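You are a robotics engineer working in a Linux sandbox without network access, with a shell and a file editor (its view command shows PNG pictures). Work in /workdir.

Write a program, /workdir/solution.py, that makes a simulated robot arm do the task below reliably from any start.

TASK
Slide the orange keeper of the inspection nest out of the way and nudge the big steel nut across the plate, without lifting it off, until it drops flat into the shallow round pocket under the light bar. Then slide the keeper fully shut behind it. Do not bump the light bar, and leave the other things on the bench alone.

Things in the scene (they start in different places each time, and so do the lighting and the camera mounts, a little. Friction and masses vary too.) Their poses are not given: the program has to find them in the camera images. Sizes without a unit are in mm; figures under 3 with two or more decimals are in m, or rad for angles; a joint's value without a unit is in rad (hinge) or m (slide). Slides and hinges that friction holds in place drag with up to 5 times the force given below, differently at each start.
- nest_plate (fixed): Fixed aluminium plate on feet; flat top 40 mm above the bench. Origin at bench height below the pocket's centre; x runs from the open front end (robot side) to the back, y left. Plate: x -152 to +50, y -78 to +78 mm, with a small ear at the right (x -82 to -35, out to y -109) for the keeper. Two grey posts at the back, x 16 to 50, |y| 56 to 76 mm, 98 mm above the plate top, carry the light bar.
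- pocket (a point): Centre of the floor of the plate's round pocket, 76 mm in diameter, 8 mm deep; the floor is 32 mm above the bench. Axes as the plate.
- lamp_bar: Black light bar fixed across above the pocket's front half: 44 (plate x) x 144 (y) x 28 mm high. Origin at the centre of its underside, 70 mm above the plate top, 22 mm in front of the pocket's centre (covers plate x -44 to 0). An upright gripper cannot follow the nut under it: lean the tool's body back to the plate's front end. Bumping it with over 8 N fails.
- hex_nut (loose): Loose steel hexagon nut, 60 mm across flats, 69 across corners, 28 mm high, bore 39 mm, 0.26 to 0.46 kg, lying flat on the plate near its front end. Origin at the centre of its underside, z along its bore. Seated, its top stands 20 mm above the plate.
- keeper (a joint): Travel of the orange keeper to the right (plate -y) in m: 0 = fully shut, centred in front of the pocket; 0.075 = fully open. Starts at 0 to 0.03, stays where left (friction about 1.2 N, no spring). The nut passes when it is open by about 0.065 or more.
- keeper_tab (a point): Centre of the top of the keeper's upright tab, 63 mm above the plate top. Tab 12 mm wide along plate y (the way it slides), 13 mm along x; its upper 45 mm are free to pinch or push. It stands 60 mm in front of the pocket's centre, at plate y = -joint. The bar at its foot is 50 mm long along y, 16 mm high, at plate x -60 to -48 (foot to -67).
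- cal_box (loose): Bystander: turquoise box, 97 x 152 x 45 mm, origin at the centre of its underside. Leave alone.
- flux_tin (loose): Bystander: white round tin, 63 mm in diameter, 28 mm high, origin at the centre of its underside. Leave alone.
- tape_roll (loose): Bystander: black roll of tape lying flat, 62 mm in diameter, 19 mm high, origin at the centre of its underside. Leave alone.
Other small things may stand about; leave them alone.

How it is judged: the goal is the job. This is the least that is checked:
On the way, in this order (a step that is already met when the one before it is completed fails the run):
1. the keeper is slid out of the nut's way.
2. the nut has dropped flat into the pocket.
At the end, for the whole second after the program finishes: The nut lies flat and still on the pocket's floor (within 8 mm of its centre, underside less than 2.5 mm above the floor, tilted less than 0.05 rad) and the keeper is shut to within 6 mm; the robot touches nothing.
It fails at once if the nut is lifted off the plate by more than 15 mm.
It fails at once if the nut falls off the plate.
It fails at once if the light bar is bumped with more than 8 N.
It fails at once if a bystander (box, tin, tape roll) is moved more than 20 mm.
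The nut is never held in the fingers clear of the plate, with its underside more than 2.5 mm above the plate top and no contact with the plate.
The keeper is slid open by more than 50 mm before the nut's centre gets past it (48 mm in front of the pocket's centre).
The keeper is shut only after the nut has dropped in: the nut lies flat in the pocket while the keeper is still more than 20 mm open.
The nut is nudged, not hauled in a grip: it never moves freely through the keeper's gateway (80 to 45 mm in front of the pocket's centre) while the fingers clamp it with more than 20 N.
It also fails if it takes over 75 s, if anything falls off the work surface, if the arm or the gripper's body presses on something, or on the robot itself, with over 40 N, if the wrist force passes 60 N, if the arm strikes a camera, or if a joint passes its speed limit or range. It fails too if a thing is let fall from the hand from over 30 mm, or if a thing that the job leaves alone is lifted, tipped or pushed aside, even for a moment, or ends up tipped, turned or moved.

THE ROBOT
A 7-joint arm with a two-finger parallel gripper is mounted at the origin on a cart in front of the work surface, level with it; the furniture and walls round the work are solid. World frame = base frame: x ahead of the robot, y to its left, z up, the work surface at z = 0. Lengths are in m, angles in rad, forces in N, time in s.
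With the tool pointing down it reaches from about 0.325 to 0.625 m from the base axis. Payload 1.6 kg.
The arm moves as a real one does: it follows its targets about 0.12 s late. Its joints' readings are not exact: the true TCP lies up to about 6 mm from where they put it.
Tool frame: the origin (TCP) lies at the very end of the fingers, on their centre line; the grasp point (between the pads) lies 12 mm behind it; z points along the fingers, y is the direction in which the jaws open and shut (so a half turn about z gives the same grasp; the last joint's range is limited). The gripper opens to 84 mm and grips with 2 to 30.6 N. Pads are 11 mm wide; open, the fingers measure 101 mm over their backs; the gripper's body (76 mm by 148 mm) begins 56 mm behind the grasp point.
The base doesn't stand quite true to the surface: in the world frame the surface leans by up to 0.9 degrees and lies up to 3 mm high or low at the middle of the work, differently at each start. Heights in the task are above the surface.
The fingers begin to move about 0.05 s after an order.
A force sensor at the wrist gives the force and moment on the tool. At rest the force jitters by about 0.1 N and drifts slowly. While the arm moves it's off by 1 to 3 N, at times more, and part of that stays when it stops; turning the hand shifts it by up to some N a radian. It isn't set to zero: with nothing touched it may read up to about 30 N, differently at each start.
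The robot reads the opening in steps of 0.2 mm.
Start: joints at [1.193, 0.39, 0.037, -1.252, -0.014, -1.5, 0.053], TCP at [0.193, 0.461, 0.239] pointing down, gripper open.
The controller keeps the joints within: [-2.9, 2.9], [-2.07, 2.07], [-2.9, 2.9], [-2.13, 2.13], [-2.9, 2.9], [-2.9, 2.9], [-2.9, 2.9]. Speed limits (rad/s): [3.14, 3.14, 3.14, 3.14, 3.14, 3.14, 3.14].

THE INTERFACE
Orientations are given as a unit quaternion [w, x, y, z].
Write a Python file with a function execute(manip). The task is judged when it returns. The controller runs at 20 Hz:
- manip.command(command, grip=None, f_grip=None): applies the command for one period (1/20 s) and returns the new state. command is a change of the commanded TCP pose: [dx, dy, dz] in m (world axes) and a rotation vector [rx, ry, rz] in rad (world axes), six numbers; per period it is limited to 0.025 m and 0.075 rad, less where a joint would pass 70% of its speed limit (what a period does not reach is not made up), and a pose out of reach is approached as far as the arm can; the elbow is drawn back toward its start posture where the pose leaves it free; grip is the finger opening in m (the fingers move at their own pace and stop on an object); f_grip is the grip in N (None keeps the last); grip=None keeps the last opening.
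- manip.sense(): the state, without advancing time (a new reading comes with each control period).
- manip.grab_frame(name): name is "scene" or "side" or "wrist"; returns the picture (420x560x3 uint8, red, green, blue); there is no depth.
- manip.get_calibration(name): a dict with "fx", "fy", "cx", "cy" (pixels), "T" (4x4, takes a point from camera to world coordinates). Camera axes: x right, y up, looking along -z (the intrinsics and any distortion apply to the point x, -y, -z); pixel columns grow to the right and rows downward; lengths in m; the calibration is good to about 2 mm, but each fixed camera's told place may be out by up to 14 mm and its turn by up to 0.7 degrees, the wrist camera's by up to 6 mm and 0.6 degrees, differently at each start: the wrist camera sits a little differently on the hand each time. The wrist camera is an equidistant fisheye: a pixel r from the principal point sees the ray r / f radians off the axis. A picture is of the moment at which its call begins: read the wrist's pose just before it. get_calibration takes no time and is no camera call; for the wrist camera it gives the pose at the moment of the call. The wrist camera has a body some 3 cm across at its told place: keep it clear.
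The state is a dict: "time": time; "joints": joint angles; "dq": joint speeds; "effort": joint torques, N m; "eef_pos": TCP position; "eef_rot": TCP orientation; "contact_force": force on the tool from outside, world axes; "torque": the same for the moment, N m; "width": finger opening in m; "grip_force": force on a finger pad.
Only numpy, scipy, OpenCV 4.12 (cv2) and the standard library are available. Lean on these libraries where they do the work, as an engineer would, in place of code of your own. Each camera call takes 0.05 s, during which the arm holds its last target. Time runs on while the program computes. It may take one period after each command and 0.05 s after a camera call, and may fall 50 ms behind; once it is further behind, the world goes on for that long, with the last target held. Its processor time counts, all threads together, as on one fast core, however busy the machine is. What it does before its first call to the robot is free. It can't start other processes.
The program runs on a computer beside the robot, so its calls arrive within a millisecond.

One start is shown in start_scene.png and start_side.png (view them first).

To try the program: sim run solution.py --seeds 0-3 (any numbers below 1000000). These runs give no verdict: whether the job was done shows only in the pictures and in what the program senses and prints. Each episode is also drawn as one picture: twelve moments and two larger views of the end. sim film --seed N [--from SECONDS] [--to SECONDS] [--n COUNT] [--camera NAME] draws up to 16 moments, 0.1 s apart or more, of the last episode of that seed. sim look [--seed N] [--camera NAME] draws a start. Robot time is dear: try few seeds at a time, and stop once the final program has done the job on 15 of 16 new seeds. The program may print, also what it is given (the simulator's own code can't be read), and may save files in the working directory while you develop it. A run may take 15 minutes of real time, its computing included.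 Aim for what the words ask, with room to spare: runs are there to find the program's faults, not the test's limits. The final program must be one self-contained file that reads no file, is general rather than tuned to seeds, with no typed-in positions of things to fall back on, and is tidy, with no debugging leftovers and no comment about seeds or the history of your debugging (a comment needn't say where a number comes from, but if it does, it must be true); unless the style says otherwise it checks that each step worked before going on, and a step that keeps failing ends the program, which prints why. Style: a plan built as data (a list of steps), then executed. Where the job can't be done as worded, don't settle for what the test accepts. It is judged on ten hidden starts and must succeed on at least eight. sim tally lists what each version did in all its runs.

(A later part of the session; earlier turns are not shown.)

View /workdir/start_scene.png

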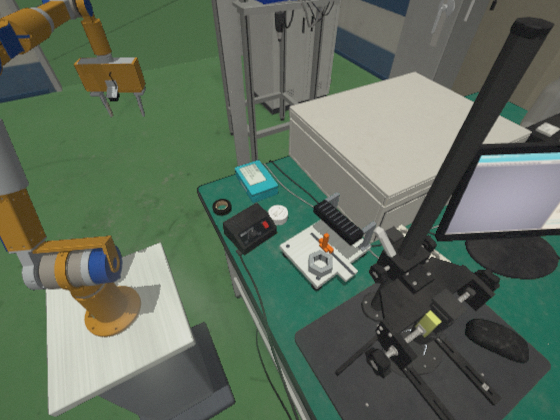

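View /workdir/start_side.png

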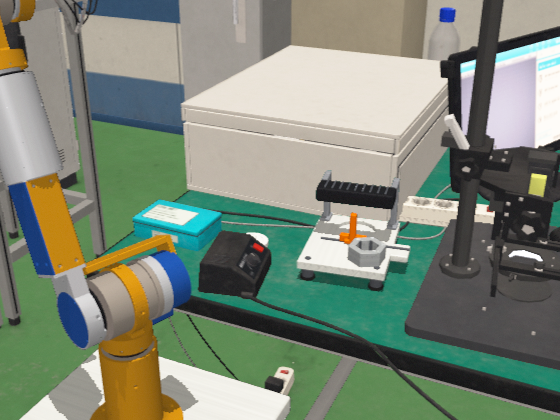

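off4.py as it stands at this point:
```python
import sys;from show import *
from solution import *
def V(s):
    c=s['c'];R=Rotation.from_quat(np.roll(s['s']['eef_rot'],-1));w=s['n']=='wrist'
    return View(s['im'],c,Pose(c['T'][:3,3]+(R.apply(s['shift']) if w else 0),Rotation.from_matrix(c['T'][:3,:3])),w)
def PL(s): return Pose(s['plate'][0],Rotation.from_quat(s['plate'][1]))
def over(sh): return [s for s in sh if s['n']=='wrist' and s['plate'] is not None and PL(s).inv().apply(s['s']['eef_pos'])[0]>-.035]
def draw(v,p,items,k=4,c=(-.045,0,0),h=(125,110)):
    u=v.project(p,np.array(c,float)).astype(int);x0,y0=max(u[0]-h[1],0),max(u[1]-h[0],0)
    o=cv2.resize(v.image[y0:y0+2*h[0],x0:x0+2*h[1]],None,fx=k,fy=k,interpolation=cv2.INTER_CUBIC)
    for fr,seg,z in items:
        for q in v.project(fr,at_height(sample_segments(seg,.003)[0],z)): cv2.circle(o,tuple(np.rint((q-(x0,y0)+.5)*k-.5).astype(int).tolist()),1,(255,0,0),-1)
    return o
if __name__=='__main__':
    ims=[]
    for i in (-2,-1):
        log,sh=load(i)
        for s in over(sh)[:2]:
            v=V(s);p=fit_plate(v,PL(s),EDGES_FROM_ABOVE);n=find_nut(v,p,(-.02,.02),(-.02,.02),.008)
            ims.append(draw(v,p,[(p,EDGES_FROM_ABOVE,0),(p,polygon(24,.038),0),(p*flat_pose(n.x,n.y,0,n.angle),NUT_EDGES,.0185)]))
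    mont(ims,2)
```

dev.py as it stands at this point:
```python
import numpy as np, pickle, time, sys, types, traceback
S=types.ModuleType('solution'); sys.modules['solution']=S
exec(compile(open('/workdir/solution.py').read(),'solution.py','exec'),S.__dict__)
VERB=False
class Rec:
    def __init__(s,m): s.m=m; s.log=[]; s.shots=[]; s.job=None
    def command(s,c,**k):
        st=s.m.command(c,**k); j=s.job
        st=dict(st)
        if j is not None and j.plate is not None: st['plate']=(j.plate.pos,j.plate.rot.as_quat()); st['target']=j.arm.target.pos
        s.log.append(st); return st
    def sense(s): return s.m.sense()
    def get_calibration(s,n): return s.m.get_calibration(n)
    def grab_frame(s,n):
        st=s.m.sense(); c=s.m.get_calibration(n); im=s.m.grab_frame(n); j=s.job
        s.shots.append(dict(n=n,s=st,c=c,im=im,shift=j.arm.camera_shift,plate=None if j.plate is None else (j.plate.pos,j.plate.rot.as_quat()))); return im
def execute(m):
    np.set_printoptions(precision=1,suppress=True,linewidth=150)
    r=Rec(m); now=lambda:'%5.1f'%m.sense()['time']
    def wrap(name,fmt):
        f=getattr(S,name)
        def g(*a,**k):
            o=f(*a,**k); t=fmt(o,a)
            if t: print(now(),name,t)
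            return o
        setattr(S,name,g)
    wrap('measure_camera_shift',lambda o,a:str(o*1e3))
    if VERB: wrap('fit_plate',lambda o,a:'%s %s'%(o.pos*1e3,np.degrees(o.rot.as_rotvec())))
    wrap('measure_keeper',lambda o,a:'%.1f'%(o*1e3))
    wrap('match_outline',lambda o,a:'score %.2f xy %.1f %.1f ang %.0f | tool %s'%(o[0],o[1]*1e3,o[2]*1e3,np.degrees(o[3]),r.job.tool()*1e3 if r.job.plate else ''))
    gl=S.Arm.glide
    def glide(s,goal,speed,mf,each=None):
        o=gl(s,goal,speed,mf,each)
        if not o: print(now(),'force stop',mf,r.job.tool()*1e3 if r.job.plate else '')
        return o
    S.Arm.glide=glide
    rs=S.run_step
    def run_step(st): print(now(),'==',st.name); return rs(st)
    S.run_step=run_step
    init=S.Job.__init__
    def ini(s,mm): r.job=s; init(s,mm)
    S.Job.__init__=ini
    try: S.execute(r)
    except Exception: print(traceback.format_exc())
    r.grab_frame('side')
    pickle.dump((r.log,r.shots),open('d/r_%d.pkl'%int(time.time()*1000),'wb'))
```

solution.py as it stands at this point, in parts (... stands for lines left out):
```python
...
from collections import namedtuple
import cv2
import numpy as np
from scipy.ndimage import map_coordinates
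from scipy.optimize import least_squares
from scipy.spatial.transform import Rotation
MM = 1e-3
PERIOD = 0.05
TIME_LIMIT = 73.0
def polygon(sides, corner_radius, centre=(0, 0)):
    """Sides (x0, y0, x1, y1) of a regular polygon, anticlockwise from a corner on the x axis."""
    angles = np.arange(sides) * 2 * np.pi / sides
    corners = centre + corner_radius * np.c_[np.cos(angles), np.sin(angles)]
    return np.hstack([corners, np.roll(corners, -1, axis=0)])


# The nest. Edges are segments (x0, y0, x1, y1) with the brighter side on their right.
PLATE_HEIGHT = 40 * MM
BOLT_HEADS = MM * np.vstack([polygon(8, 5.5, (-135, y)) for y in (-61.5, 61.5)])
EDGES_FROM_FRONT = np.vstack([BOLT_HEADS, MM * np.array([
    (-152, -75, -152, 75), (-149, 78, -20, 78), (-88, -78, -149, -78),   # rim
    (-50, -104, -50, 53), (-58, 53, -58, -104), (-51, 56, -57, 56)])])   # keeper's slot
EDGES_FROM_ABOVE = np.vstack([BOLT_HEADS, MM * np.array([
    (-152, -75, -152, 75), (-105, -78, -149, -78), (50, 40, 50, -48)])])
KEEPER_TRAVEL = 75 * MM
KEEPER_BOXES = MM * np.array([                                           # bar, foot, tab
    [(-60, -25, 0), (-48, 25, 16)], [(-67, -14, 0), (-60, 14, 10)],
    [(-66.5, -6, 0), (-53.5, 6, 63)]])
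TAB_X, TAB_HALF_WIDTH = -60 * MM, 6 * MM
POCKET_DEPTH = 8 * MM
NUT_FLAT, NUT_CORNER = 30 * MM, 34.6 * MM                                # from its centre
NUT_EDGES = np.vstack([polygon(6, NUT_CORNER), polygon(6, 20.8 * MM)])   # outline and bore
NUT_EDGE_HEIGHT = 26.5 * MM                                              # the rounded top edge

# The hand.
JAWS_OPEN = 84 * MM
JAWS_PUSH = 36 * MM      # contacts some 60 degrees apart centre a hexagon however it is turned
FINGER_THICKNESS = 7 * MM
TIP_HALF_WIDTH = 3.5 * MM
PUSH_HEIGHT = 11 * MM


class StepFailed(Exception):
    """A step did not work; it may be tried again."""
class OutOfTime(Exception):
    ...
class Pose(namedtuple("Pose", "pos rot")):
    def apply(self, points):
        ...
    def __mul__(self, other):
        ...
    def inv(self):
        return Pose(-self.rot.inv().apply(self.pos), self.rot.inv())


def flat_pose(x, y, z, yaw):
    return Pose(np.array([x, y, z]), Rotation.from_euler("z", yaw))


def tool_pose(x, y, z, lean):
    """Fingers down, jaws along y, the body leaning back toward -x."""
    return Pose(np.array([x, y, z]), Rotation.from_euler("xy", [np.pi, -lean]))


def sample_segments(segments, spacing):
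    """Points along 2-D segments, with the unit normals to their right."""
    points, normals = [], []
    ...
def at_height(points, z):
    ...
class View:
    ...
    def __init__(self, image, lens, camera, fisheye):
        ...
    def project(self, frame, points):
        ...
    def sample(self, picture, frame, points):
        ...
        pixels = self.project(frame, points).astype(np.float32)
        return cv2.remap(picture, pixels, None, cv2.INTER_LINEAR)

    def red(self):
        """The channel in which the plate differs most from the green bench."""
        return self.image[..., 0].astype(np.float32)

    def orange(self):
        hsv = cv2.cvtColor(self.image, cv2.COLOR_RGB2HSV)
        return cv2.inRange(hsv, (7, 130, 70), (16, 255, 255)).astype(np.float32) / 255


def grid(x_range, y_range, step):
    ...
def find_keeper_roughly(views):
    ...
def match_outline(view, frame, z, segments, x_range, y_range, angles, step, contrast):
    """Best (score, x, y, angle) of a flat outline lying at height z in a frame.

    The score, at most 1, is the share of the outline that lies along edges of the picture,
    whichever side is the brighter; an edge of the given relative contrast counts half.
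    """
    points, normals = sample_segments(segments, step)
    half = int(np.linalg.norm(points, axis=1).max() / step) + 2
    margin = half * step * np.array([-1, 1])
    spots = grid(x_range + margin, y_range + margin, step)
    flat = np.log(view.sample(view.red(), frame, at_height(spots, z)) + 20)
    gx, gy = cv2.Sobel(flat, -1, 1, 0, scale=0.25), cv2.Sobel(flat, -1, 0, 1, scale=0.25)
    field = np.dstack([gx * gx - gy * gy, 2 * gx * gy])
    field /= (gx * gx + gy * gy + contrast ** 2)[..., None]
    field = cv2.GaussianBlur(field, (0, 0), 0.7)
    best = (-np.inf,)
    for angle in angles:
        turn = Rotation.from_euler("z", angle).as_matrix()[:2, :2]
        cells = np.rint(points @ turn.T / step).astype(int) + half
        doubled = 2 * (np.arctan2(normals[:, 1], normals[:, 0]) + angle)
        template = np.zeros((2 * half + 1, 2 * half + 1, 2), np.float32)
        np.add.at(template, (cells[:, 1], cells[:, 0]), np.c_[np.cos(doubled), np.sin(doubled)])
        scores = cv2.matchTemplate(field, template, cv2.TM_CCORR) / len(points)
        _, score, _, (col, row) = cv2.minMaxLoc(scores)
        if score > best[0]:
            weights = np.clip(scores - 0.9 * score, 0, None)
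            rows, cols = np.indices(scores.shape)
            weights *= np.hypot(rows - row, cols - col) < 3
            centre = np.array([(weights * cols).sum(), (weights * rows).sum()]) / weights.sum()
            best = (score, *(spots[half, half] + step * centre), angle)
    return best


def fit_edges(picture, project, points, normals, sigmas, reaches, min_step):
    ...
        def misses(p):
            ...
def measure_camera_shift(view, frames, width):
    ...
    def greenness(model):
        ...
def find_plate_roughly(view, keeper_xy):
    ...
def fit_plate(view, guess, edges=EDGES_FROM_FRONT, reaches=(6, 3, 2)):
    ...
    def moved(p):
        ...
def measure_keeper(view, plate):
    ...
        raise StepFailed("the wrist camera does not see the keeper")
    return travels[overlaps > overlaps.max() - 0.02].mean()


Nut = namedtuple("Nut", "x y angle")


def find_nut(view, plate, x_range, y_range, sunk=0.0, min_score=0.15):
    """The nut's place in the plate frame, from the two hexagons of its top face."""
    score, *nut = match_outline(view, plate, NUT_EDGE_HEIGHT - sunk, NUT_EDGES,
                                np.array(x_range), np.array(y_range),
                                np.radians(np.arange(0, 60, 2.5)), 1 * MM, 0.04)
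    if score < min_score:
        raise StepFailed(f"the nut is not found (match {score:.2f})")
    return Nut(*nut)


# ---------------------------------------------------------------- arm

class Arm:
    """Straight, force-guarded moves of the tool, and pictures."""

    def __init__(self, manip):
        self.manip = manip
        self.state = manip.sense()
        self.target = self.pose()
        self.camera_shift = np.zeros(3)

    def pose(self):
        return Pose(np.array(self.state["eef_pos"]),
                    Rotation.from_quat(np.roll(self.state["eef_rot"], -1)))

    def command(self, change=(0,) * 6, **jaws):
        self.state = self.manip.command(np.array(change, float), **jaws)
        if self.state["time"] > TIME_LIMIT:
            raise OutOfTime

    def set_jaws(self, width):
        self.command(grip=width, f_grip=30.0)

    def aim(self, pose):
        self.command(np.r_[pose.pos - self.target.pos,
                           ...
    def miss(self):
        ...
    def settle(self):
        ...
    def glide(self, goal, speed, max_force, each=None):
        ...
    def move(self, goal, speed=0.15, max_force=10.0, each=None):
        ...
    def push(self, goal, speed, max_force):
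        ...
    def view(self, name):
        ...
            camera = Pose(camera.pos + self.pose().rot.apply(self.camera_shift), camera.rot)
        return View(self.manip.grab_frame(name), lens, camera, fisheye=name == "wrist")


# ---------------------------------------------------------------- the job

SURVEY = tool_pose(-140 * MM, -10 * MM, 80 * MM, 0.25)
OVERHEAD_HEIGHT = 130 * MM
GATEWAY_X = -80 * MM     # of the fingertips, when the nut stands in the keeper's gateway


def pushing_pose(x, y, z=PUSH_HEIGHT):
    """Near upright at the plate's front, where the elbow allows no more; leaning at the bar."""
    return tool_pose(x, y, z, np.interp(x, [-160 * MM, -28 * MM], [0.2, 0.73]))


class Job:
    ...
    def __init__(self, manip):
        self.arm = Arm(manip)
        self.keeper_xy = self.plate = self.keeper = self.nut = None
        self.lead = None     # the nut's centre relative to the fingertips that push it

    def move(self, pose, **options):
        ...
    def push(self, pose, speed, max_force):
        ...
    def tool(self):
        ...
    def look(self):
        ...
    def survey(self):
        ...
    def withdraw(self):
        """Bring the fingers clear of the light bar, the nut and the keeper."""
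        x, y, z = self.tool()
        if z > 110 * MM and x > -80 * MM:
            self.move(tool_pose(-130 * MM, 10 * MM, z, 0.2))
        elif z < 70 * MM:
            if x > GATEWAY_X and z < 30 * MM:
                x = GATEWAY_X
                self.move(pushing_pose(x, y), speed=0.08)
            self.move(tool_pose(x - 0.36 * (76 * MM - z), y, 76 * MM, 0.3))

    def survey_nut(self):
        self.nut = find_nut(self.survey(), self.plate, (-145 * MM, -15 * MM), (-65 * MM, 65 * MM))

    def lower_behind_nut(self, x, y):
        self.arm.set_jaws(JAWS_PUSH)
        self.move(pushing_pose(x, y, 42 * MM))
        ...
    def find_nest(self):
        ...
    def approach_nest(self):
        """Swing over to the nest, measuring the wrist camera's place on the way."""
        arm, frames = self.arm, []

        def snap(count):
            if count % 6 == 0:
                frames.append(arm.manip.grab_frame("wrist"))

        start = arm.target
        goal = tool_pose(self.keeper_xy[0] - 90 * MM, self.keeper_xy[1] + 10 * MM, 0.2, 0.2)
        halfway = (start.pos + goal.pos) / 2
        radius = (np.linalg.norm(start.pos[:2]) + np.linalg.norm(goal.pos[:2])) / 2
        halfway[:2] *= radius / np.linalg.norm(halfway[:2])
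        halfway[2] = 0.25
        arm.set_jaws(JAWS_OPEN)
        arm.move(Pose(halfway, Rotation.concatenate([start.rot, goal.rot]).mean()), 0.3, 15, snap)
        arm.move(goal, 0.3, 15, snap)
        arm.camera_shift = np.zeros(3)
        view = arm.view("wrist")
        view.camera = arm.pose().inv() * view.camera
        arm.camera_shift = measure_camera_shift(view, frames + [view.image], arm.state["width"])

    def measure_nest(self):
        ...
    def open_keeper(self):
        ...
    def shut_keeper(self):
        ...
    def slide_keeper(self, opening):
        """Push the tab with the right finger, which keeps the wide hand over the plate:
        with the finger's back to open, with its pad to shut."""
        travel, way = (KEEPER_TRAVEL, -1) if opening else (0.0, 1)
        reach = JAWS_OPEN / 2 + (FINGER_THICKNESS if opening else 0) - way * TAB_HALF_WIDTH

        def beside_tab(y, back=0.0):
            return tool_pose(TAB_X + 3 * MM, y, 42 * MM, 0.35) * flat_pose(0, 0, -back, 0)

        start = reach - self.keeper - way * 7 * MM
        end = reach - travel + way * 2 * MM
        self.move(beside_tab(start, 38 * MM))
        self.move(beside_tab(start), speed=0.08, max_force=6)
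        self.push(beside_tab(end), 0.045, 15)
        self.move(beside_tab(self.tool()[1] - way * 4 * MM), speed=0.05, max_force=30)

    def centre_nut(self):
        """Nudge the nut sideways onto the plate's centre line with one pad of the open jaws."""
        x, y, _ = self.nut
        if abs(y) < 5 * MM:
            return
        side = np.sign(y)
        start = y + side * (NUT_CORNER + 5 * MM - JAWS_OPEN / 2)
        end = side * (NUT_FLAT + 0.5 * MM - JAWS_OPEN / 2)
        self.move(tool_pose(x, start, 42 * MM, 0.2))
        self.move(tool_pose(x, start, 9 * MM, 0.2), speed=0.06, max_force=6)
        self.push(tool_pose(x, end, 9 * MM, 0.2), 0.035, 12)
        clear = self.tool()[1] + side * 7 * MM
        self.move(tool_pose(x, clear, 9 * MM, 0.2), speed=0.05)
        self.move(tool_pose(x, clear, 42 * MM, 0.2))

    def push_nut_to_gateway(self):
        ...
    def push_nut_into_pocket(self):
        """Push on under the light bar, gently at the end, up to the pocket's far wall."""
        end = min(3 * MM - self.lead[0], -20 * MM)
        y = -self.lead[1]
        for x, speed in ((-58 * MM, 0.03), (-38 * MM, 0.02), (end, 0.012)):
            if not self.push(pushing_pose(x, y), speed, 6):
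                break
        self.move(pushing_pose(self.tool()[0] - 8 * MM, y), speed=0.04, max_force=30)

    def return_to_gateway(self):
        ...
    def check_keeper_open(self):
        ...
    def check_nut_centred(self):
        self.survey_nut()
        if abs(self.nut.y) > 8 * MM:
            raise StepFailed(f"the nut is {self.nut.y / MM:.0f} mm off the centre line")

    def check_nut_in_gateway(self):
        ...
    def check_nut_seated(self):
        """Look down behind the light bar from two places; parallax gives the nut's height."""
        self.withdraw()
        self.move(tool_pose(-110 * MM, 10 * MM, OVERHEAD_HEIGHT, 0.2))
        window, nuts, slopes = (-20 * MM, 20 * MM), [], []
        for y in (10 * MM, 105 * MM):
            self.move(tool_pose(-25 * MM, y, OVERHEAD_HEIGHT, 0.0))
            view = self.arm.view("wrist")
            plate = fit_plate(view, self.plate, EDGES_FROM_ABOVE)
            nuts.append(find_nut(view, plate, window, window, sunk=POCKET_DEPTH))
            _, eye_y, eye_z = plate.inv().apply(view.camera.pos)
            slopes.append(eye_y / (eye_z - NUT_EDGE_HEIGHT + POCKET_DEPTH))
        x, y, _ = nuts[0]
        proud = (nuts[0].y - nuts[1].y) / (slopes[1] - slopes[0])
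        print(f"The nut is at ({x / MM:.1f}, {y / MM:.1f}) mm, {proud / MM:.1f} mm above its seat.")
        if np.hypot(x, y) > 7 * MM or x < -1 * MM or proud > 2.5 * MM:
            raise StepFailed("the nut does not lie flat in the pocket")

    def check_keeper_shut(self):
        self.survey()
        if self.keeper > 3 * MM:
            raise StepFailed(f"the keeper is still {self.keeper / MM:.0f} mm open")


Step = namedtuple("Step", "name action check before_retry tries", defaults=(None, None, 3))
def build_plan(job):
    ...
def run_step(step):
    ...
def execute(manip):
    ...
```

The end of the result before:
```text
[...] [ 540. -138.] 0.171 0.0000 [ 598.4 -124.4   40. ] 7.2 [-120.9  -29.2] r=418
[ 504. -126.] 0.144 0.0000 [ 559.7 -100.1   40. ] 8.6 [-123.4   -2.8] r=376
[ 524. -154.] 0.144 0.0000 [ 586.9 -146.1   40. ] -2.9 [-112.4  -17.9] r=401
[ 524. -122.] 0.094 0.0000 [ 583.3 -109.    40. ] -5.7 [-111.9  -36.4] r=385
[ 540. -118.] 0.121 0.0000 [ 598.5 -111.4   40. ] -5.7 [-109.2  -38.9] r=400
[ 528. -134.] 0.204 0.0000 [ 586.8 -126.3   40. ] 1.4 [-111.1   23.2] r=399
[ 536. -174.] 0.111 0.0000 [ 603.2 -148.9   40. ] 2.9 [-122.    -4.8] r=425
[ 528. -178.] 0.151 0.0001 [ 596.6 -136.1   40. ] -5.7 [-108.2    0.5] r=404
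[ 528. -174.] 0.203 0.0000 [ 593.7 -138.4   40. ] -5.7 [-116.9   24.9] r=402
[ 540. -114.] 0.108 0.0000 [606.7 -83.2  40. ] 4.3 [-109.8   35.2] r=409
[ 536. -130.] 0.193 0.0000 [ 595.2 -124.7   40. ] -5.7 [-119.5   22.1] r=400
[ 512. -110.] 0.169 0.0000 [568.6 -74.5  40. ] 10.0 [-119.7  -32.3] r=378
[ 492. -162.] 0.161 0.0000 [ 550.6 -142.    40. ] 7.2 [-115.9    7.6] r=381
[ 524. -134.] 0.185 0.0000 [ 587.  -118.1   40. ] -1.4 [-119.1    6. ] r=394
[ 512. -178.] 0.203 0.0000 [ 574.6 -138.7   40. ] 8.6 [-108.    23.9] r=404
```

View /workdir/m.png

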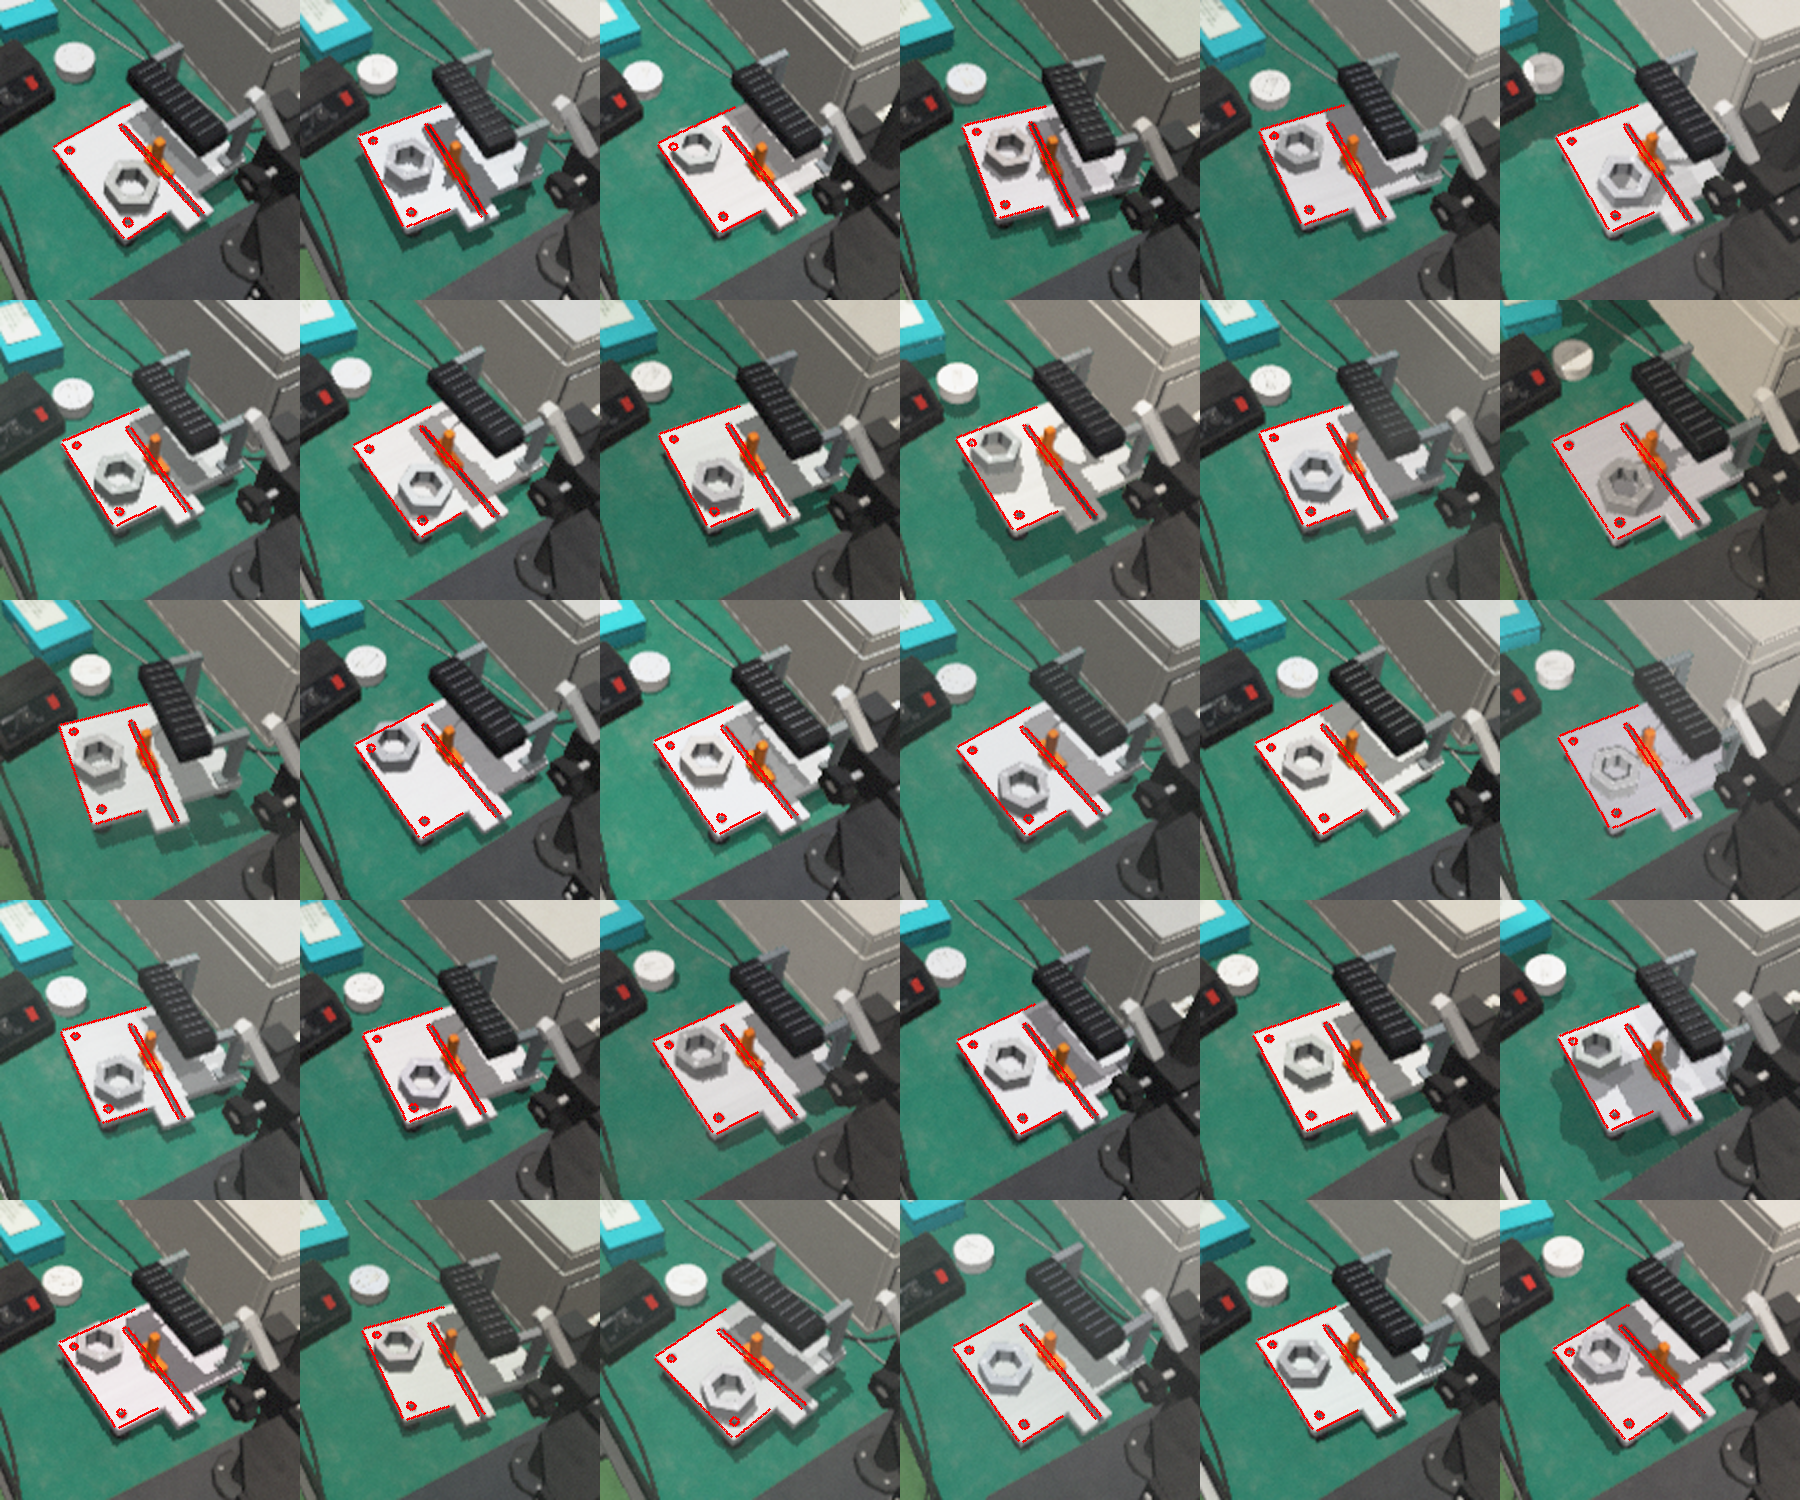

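```bash
cd /workdir; cat > off8.py <<'E'
from off4 import *
rows=[]
for i,z in ((1,0.0),(1,.05),(1,.075)):
    ims=[]
    log,sh=load(i);ss=[s for s in sh if s['n']=='wrist' and s['plate'] is not None];ss=[ss[0],over(sh)[1]]+[sh[0]]
    for s in ss:
        v=V(s);k=3;Y,X=np.meshgrid(np.arange(140,-60,-1/k),np.arange(540,340,-1/k))
        o=v.sample(v.image,flat_pose(0,0,0,0),np.stack([X/1e3,Y/1e3,X*0+z],-1));o=(255*(o/255.)**.6).astype('u1')
        for y in range(140,-60,-20): cv2.line(o,((140-y)*k,0),((140-y)*k,999),(0,0,255),1);cv2.putText(o,str(y),((140-y)*k,15),0,.4,(255,0,0),1)
        for x in range(520,340,-20): cv2.line(o,(0,(540-x)*k),(999,(540-x)*k),(0,0,255),1);cv2.putText(o,str(x),(0,(540-x)*k),0,.4,(255,0,0),1)
        rows.append(o)
mont(rows)
E
python3 off8.py
```

View /workdir/m.png

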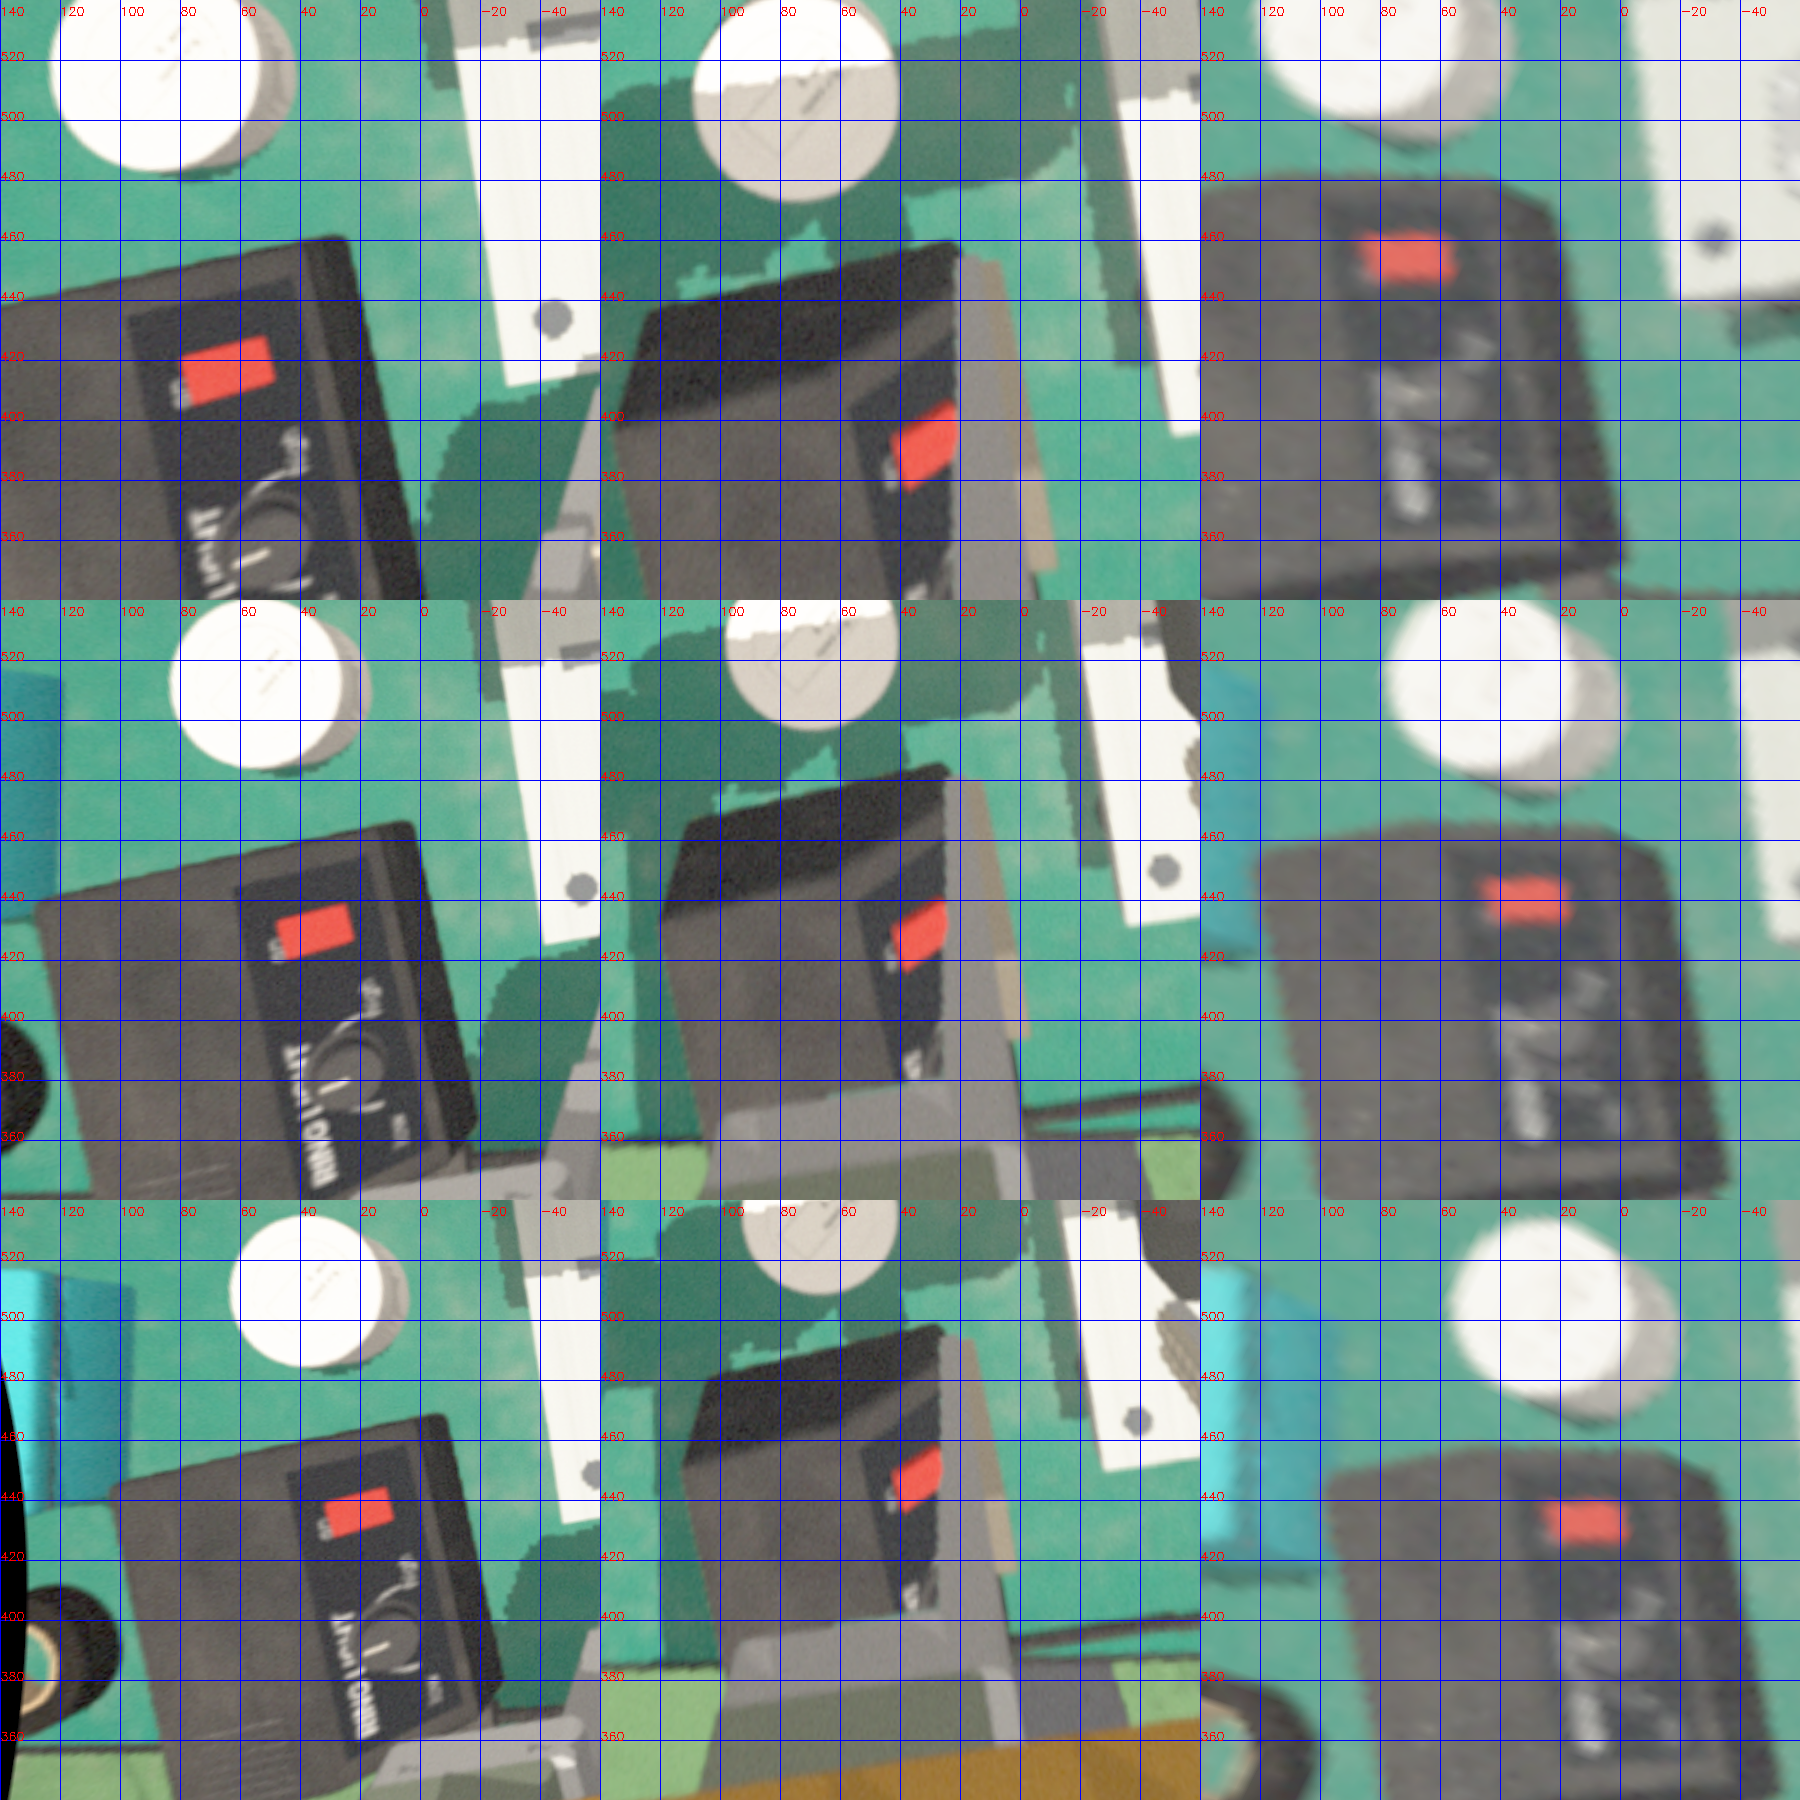

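```bash
cd /workdir; python3 - <<'E'
s=open('solution.py').read()
def rep(a,b):
    global s
    assert s.count(a)==1,a
    s=s.replace(a,b)
def between(a,b,new):
    global s
    i=s.index(a);j=s.index(b,i);s=s[:i]+new+s[j:]
rep("(-152, -75, -152, 75), (-105, -78, -149, -78), (50, 40, 50, -48)])])",
    "(-152, -75, -152, 75), (-149, 78, -105, 78), (-105, -78, -149, -78),\n    (12, -78, -15, -78), (50, 48, 50, -48)])])")
rep('''def tool_pose(x, y, z, lean):
    """Fingers down, jaws along y, the body leaning back toward -x."""
    return Pose(np.array([x, y, z]), Rotation.from_euler("xy", [np.pi, -lean]))''',
'''def tool_pose(x, y, z, lean, lean_left=0.0):
    """Fingers down, jaws along y, the body leaning back toward -x and over toward +y."""
    return Pose(np.array([x, y, z]), Rotation.from_euler("xy", [np.pi - lean_left, -lean]))''')
rep("def find_nut(view, plate, x_range, y_range, sunk=0.0, min_score=0.15):","def find_nut(view, plate, x_range, y_range, sunk=0.0):")
rep("score < min_score","score < 0.2")
rep('''    return Nut(*nut)

''','''    return Nut(*nut)


def find_sunk_nut(view, plate):
    """The nut in the pocket, to a fraction of a pixel, from the part behind the light bar."""
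    window = (-20 * MM, 20 * MM)
    rough = find_nut(view, plate, window, window, sunk=POCKET_DEPTH)

    def top_face(p):
        return plate * flat_pose(rough.x + p[0], rough.y + p[1], NUT_EDGE_HEIGHT - POCKET_DEPTH,
                                 rough.angle + p[2])

    points, normals = sample_segments(NUT_EDGES, 2 * MM)
    normals[np.linalg.norm(points, axis=1) < 25 * MM] *= -1    # all point away from the steel
    points, normals = at_height(points, 0), at_height(normals, 0)
    face = top_face(np.zeros(3))
    eye = face.inv().apply(view.camera.pos)
    # The top face is brighter than a side wall that shows beside it, and darker than the plate.
    wall_slope = ((eye - points) * normals).sum(axis=1) / eye[2]
    normals[wall_slope > 0] *= -1
    usable = (plate.inv() * face).apply(points)[:, 0] > -12 * MM
    usable &= (wall_slope < 0) | (wall_slope > 0.035)
    params, _ = fit_edges(view.log_red(), lambda p, model: view.project(top_face(p), model),
                          points[usable], normals[usable], np.array([5 * MM, 5 * MM, 0.1]),
                          (3, 2, 1.5), 0.06)
    return Nut(*(params + rough))

''')
rep('''    def orange(self):''','''    def log_red(self):
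        """A picture in which an edge is as strong in shadow as in full light."""
        return np.log(self.red() + 20)

    def orange(self):''')
rep("flat = np.log(view.sample(view.red(), frame, at_height(spots, z)) + 20)","flat = view.sample(view.log_red(), frame, at_height(spots, z))")
rep('''OVERHEAD_HEIGHT = 130 * MM
''','''BEFORE_BAR = tool_pose(-115 * MM, 10 * MM, 130 * MM, 0.2)
OVER_BAR = tool_pose(-25 * MM, 10 * MM, 130 * MM, 0.0)
CENTRE_BAND = 10 * MM    # a nut this near the centre line passes the keeper and can be steered in
''')
rep("[-160 * MM, -28 * MM], [0.2, 0.73]","[-160 * MM, -22 * MM], [0.17, 0.74]")
between("        if z > 110 * MM and","    def survey_nut",'''        if z > 110 * MM and x > GATEWAY_X:
            self.move(BEFORE_BAR)
        elif z < 70 * MM:
            if x > GATEWAY_X and z < 30 * MM:
                x = GATEWAY_X
                self.move(pushing_pose(x, y), speed=0.08)
            self.move(tool_pose(x - 15 * MM, y, 78 * MM, 0.25))

''')
rep('''        self.lead = None ''','''        self.finger_frames = []
        self.lead = None ''')
rep("arm, frames = self.arm, []","arm, frames = self.arm, self.finger_frames")
between('''        """Push the tab with the right''','''        self.move(beside_tab(start, 38''','''        """Push the tab with the right finger, the body tipped a little to the left, which
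        keeps the wide hand over the plate: with the finger's back to open, its pad to shut."""
        travel, way = (KEEPER_TRAVEL, -1) if opening else (0.0, 1)
        # How far the tool's centre is left of the tab's when they touch. The tipped pad
        # meets the tab's top edge a little early.
        offset = JAWS_OPEN / 2 - way * TAB_HALF_WIDTH + (FINGER_THICKNESS if opening else -2 * MM)

        def beside_tab(y, back=0.0):
            return tool_pose(TAB_X + 3 * MM, y, 38 * MM, 0.35, 0.1) * flat_pose(0, 0, -back, 0)

        start = offset - self.keeper - way * 7 * MM
        end = offset - travel + way * 2 * MM
''')
rep("beside_tab(start, 38 * MM)","beside_tab(start, 42 * MM)")
rep("FINGER_THICKNESS = 7 *","FINGER_THICKNESS = 6.5 *")
between("        x, y, _ = self.nut\n        if abs(y) < 5","        self.move(tool_pose(x, start, 42",'''        x, y, angle = self.nut
        if abs(y) < CENTRE_BAND:
            return
        side = np.sign(y)
        # The pad tends to turn the nut flat on, so it ends between these two half widths.
        half_width = NUT_CORNER * np.sin(angle + np.arange(6) * np.pi / 3).max()
        start = y + side * (half_width + 6 * MM - JAWS_OPEN / 2)
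        end = side * ((half_width + NUT_FLAT) / 2 - JAWS_OPEN / 2)
''')
rep("clear = self.tool()[1] + side * 7 * MM","clear = self.tool()[1] + side * 6 * MM")
rep("if abs(self.nut.y) > 8 * MM:","if abs(self.nut.y) > CENTRE_BAND:")
rep("end = min(3 * MM - self.lead[0], -20 * MM)","end = min(5.5 * MM - self.lead[0], -19 * MM)    # further, the hand nears the light bar")
between('''        """Look down behind the light bar''','''    def check_keeper_shut''','''        """Look down behind the light bar. A nut whose rear still hangs on the rim shows short
        of the pocket's centre; one past the centre has only the floor to rest on."""
        self.withdraw()
        self.move(BEFORE_BAR)
        self.move(OVER_BAR)
        view = self.arm.view("wrist")
        x, y, _ = find_sunk_nut(view, fit_plate(view, self.plate, EDGES_FROM_ABOVE))
        if x < 0 or np.hypot(x, y) > 6.5 * MM:
            raise StepFailed(f"the nut is at ({x / MM:.1f}, {y / MM:.1f}) mm, not seated")

''')
open('solution.py','w').write(s)

s=open('dev.py').read()
s=s.replace("    gl=S.Arm.glide","""    wrap('find_sunk_nut',lambda o,a:(r.grab_frame('side'),'%.1f %.1f %.0f'%(o[0]*1e3,o[1]*1e3,np.degrees(o[2])))[1])
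    shares=[]
    wrap('fit_edges',lambda o,a:shares.append(round(float(o[1]),2)))
    gl=S.Arm.glide""")
s=s.replace("    r.grab_frame('side')\n","    print('shares',shares,'plate',r.job.plate.pos*1e3,np.degrees(r.job.plate.rot.as_rotvec()),'j4 %.1f'%np.degrees(min(s['joints'][3] for s in r.log)))\n    r.grab_frame('side')\n")
s=s.replace("def run_step(st): print(now(),'==',st.name); return rs(st)","def run_step(st): return rs(st)")
open('dev.py','w').write(s)
E
sim run dev.py --seeds 101,105,111,121 || true
```

```text
seed 101: ran (42.95 s, 0.05 s of it while the program computed)
  peaks (forces smoothed over 0.04 s; joint_speed as a share of its limit): {'wrist_N': 7.75, 'joint_speed': 0.32}
  printed:
      5.4 measure_camera_shift [ 1.5 -1.   0.4]
      5.5 match_outline score 0.60 xy 2.0 19.3 ang 3 | tool 
      6.7 measure_keeper 28.5
      6.7 match_outline score 0.67 xy -116.8 33.9 ang 40 | tool [-139.8  -10.4   81.4]
     13.2 measure_keeper 75.0
     13.2 match_outline score 0.66 xy -116.9 33.9 ang 40 | tool [-139.9  -10.6   80.8]
     18.7 measure_keeper 75.0
     18.7 match_outline score 0.65 xy -111.0 -2.5 ang 50 | tool [-140.7  -12.2   80.2]
     21.4 match_outline score 0.73 xy -94.2 0.4 ang 53 | tool [-121.4   -0.5   11.9]
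     22.2 match_outline score 0.66 xy -74.2 1.0 ang 53 | tool [-100.8   -0.1   10.8]
     23.4 match_outline score 0.55 xy -53.4 1.5 ang 53 | tool [-79.9  -0.2   9.7]
     32.1 match_outline score 0.48 xy 2.5 -1.4 ang 0 | tool [-24.7  10.5 131.2]
     32.2 find_sunk_nut 2.4 -2.2 2
     34.1 measure_keeper 75.0
     41.6 measure_keeper 0.3
    Done: the nut lies in the pocket and the keeper is shut.
    shares [0.83, 0.76, 0.78, 0.8, 0.87, 0.76, 0.5, 0.4, 0.82, 0.64, 0.87, 0.88] plate [ 605.7 -120.2   38.2] [-0.7  0.   2.8] j4 -110.7
seed 105: ran (42.78 s, 0.07 s of it while the program computed)
  peaks (forces smoothed over 0.04 s; joint_speed as a share of its limit): {'wrist_N': 11.33, 'joint_speed': 0.33}
  printed:
      5.2 measure_camera_shift [-2.4 -5.8 -0.6]
      5.3 match_outline score 0.56 xy 3.7 21.1 ang 1 | tool 
      6.4 measure_keeper 18.0
      6.4 match_outline score 0.73 xy -115.6 -23.3 ang 45 | tool [-139.1   -9.7   81.9]
     12.9 measure_keeper 74.5
     12.9 match_outline score 0.74 xy -115.3 -23.2 ang 45 | tool [-138.6  -10.6   80.8]
     18.0 measure_keeper 75.3
     18.0 match_outline score 0.75 xy -116.6 -0.3 ang 48 | tool [-141.3  -10.6   79.6]
     20.5 match_outline score 0.75 xy -102.8 1.1 ang 50 | tool [-130.3   -0.4   11.7]
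     21.3 match_outline score 0.74 xy -86.6 0.2 ang 53 | tool [-113.5   -1.5   11.3]
     22.0 match_outline score 0.64 xy -70.1 -0.0 ang 53 | tool [-96.9  -1.8  11. ]
     22.8 match_outline score 0.60 xy -53.7 -1.4 ang 53 | tool [-80.4  -3.3  11.3]
     30.9 match_outline score 0.49 xy 4.3 -0.2 ang 55 | tool [-24.5  10.2 131.4]
     31.0 find_sunk_nut 2.7 -0.3 56
     32.9 measure_keeper 75.5
     41.4 measure_keeper -0.2
    Done: the nut lies in the pocket and the keeper is shut.
    shares [0.78, 0.88, 0.78, 0.78, 0.85, 0.75, 0.64, 0.56, 0.37, 0.84, 0.73, 0.87, 0.81] plate [591.3 -88.5  40.6] [-0.   0.6  1.3] j4 -116.3
seed 111: ran (43.92 s, 0.07 s of it while the program computed)
  peaks (forces smoothed over 0.04 s; joint_speed as a share of its limit): {'wrist_N': 13.27, 'joint_speed': 0.29}
  printed:
      5.3 measure_camera_shift [ 0.6 -1.6 -1.1]
      5.3 match_outline score 0.50 xy 5.4 1.0 ang 4 | tool 
      6.5 measure_keeper 7.8
      6.5 match_outline score 0.69 xy -110.0 -31.1 ang 18 | tool [-138.4  -11.2   82.6]
     13.3 measure_keeper 75.0
     13.3 match_outline score 0.68 xy -110.2 -31.1 ang 18 | tool [-140.   -10.1   80.2]
     18.7 measure_keeper 75.3
     18.7 match_outline score 0.66 xy -104.9 0.7 ang 10 | tool [-140.3  -10.5   79.9]
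     21.6 match_outline score 0.68 xy -90.0 -0.6 ang 7 | tool [-116.7    0.2   11.3]
     22.4 match_outline score 0.66 xy -71.7 -0.6 ang 7 | tool [-98.2   0.3  11.8]
     23.2 match_outline score 0.58 xy -54.4 0.8 ang 7 | tool [-80.4   1.5  10.6]
     32.1 match_outline score 0.46 xy 3.5 0.2 ang 5 | tool [-24.4  10.8 131. ]
     32.2 find_sunk_nut 3.5 -0.6 7
     34.1 measure_keeper 75.0
     42.6 measure_keeper -0.2
    Done: the nut lies in the pocket and the keeper is shut.
    shares [0.83, 0.84, 0.83, 0.85, 0.89, 0.74, 0.54, 0.44, 0.84, 0.64, 0.89, 0.87] plate [ 567.6 -129.8   42.1] [-0.3  0.3  4.1] j4 -115.3
seed 121: ran (43.25 s, 0.05 s of it while the program computed)
  peaks (forces smoothed over 0.04 s; joint_speed as a share of its limit): {'wrist_N': 12.92, 'joint_speed': 0.32}
  printed:
      5.2 measure_camera_shift [-4.8 -4.1  0.1]
      5.3 match_outline score 0.61 xy 4.0 -7.3 ang 3 | tool 
      6.5 measure_keeper 6.5
      6.5 match_outline score 0.72 xy -112.6 23.4 ang 48 | tool [-140.   -10.5   80.8]
     13.6 measure_keeper 74.8
     13.6 match_outline score 0.71 xy -112.7 23.5 ang 48 | tool [-139.8  -10.2   80.4]
     18.8 measure_keeper 75.0
     18.8 match_outline score 0.76 xy -106.6 0.7 ang 58 | tool [-140.6  -10.7   80. ]
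     21.8 match_outline score 0.71 xy -91.4 -0.9 ang 58 | tool [-117.8   -1.1   11.2]
     22.6 match_outline score 0.73 xy -73.2 0.3 ang 58 | tool [-99.   -0.4  11.7]
     23.4 match_outline score 0.65 xy -54.2 -3.2 ang 0 | tool [-80.   -3.5  11.6]
     31.9 match_outline score 0.49 xy 4.8 1.4 ang 58 | tool [-25.5  10.2 131.2]
     32.0 find_sunk_nut 2.9 1.4 60
     34.0 measure_keeper 75.3
     41.9 measure_keeper 0.0
    Done: the nut lies in the pocket and the keeper is shut.
    shares [0.89, 0.87, 0.89, 0.87, 0.88, 0.74, 0.5, 0.42, 0.8, 0.76, 0.89, 0.88] plate [ 591.1 -124.1   37.8] [0.1 0.7 2.4] j4 -116.0
seed 101 drawn, picture: /workdir/pics/film_43_101.png
seed 105 drawn, picture: /workdir/pics/film_43_105.png
seed 111 drawn, picture: /workdir/pics/film_43_111.png
seed 121 drawn, picture: /workdir/pics/film_43_121.png
4 run
```

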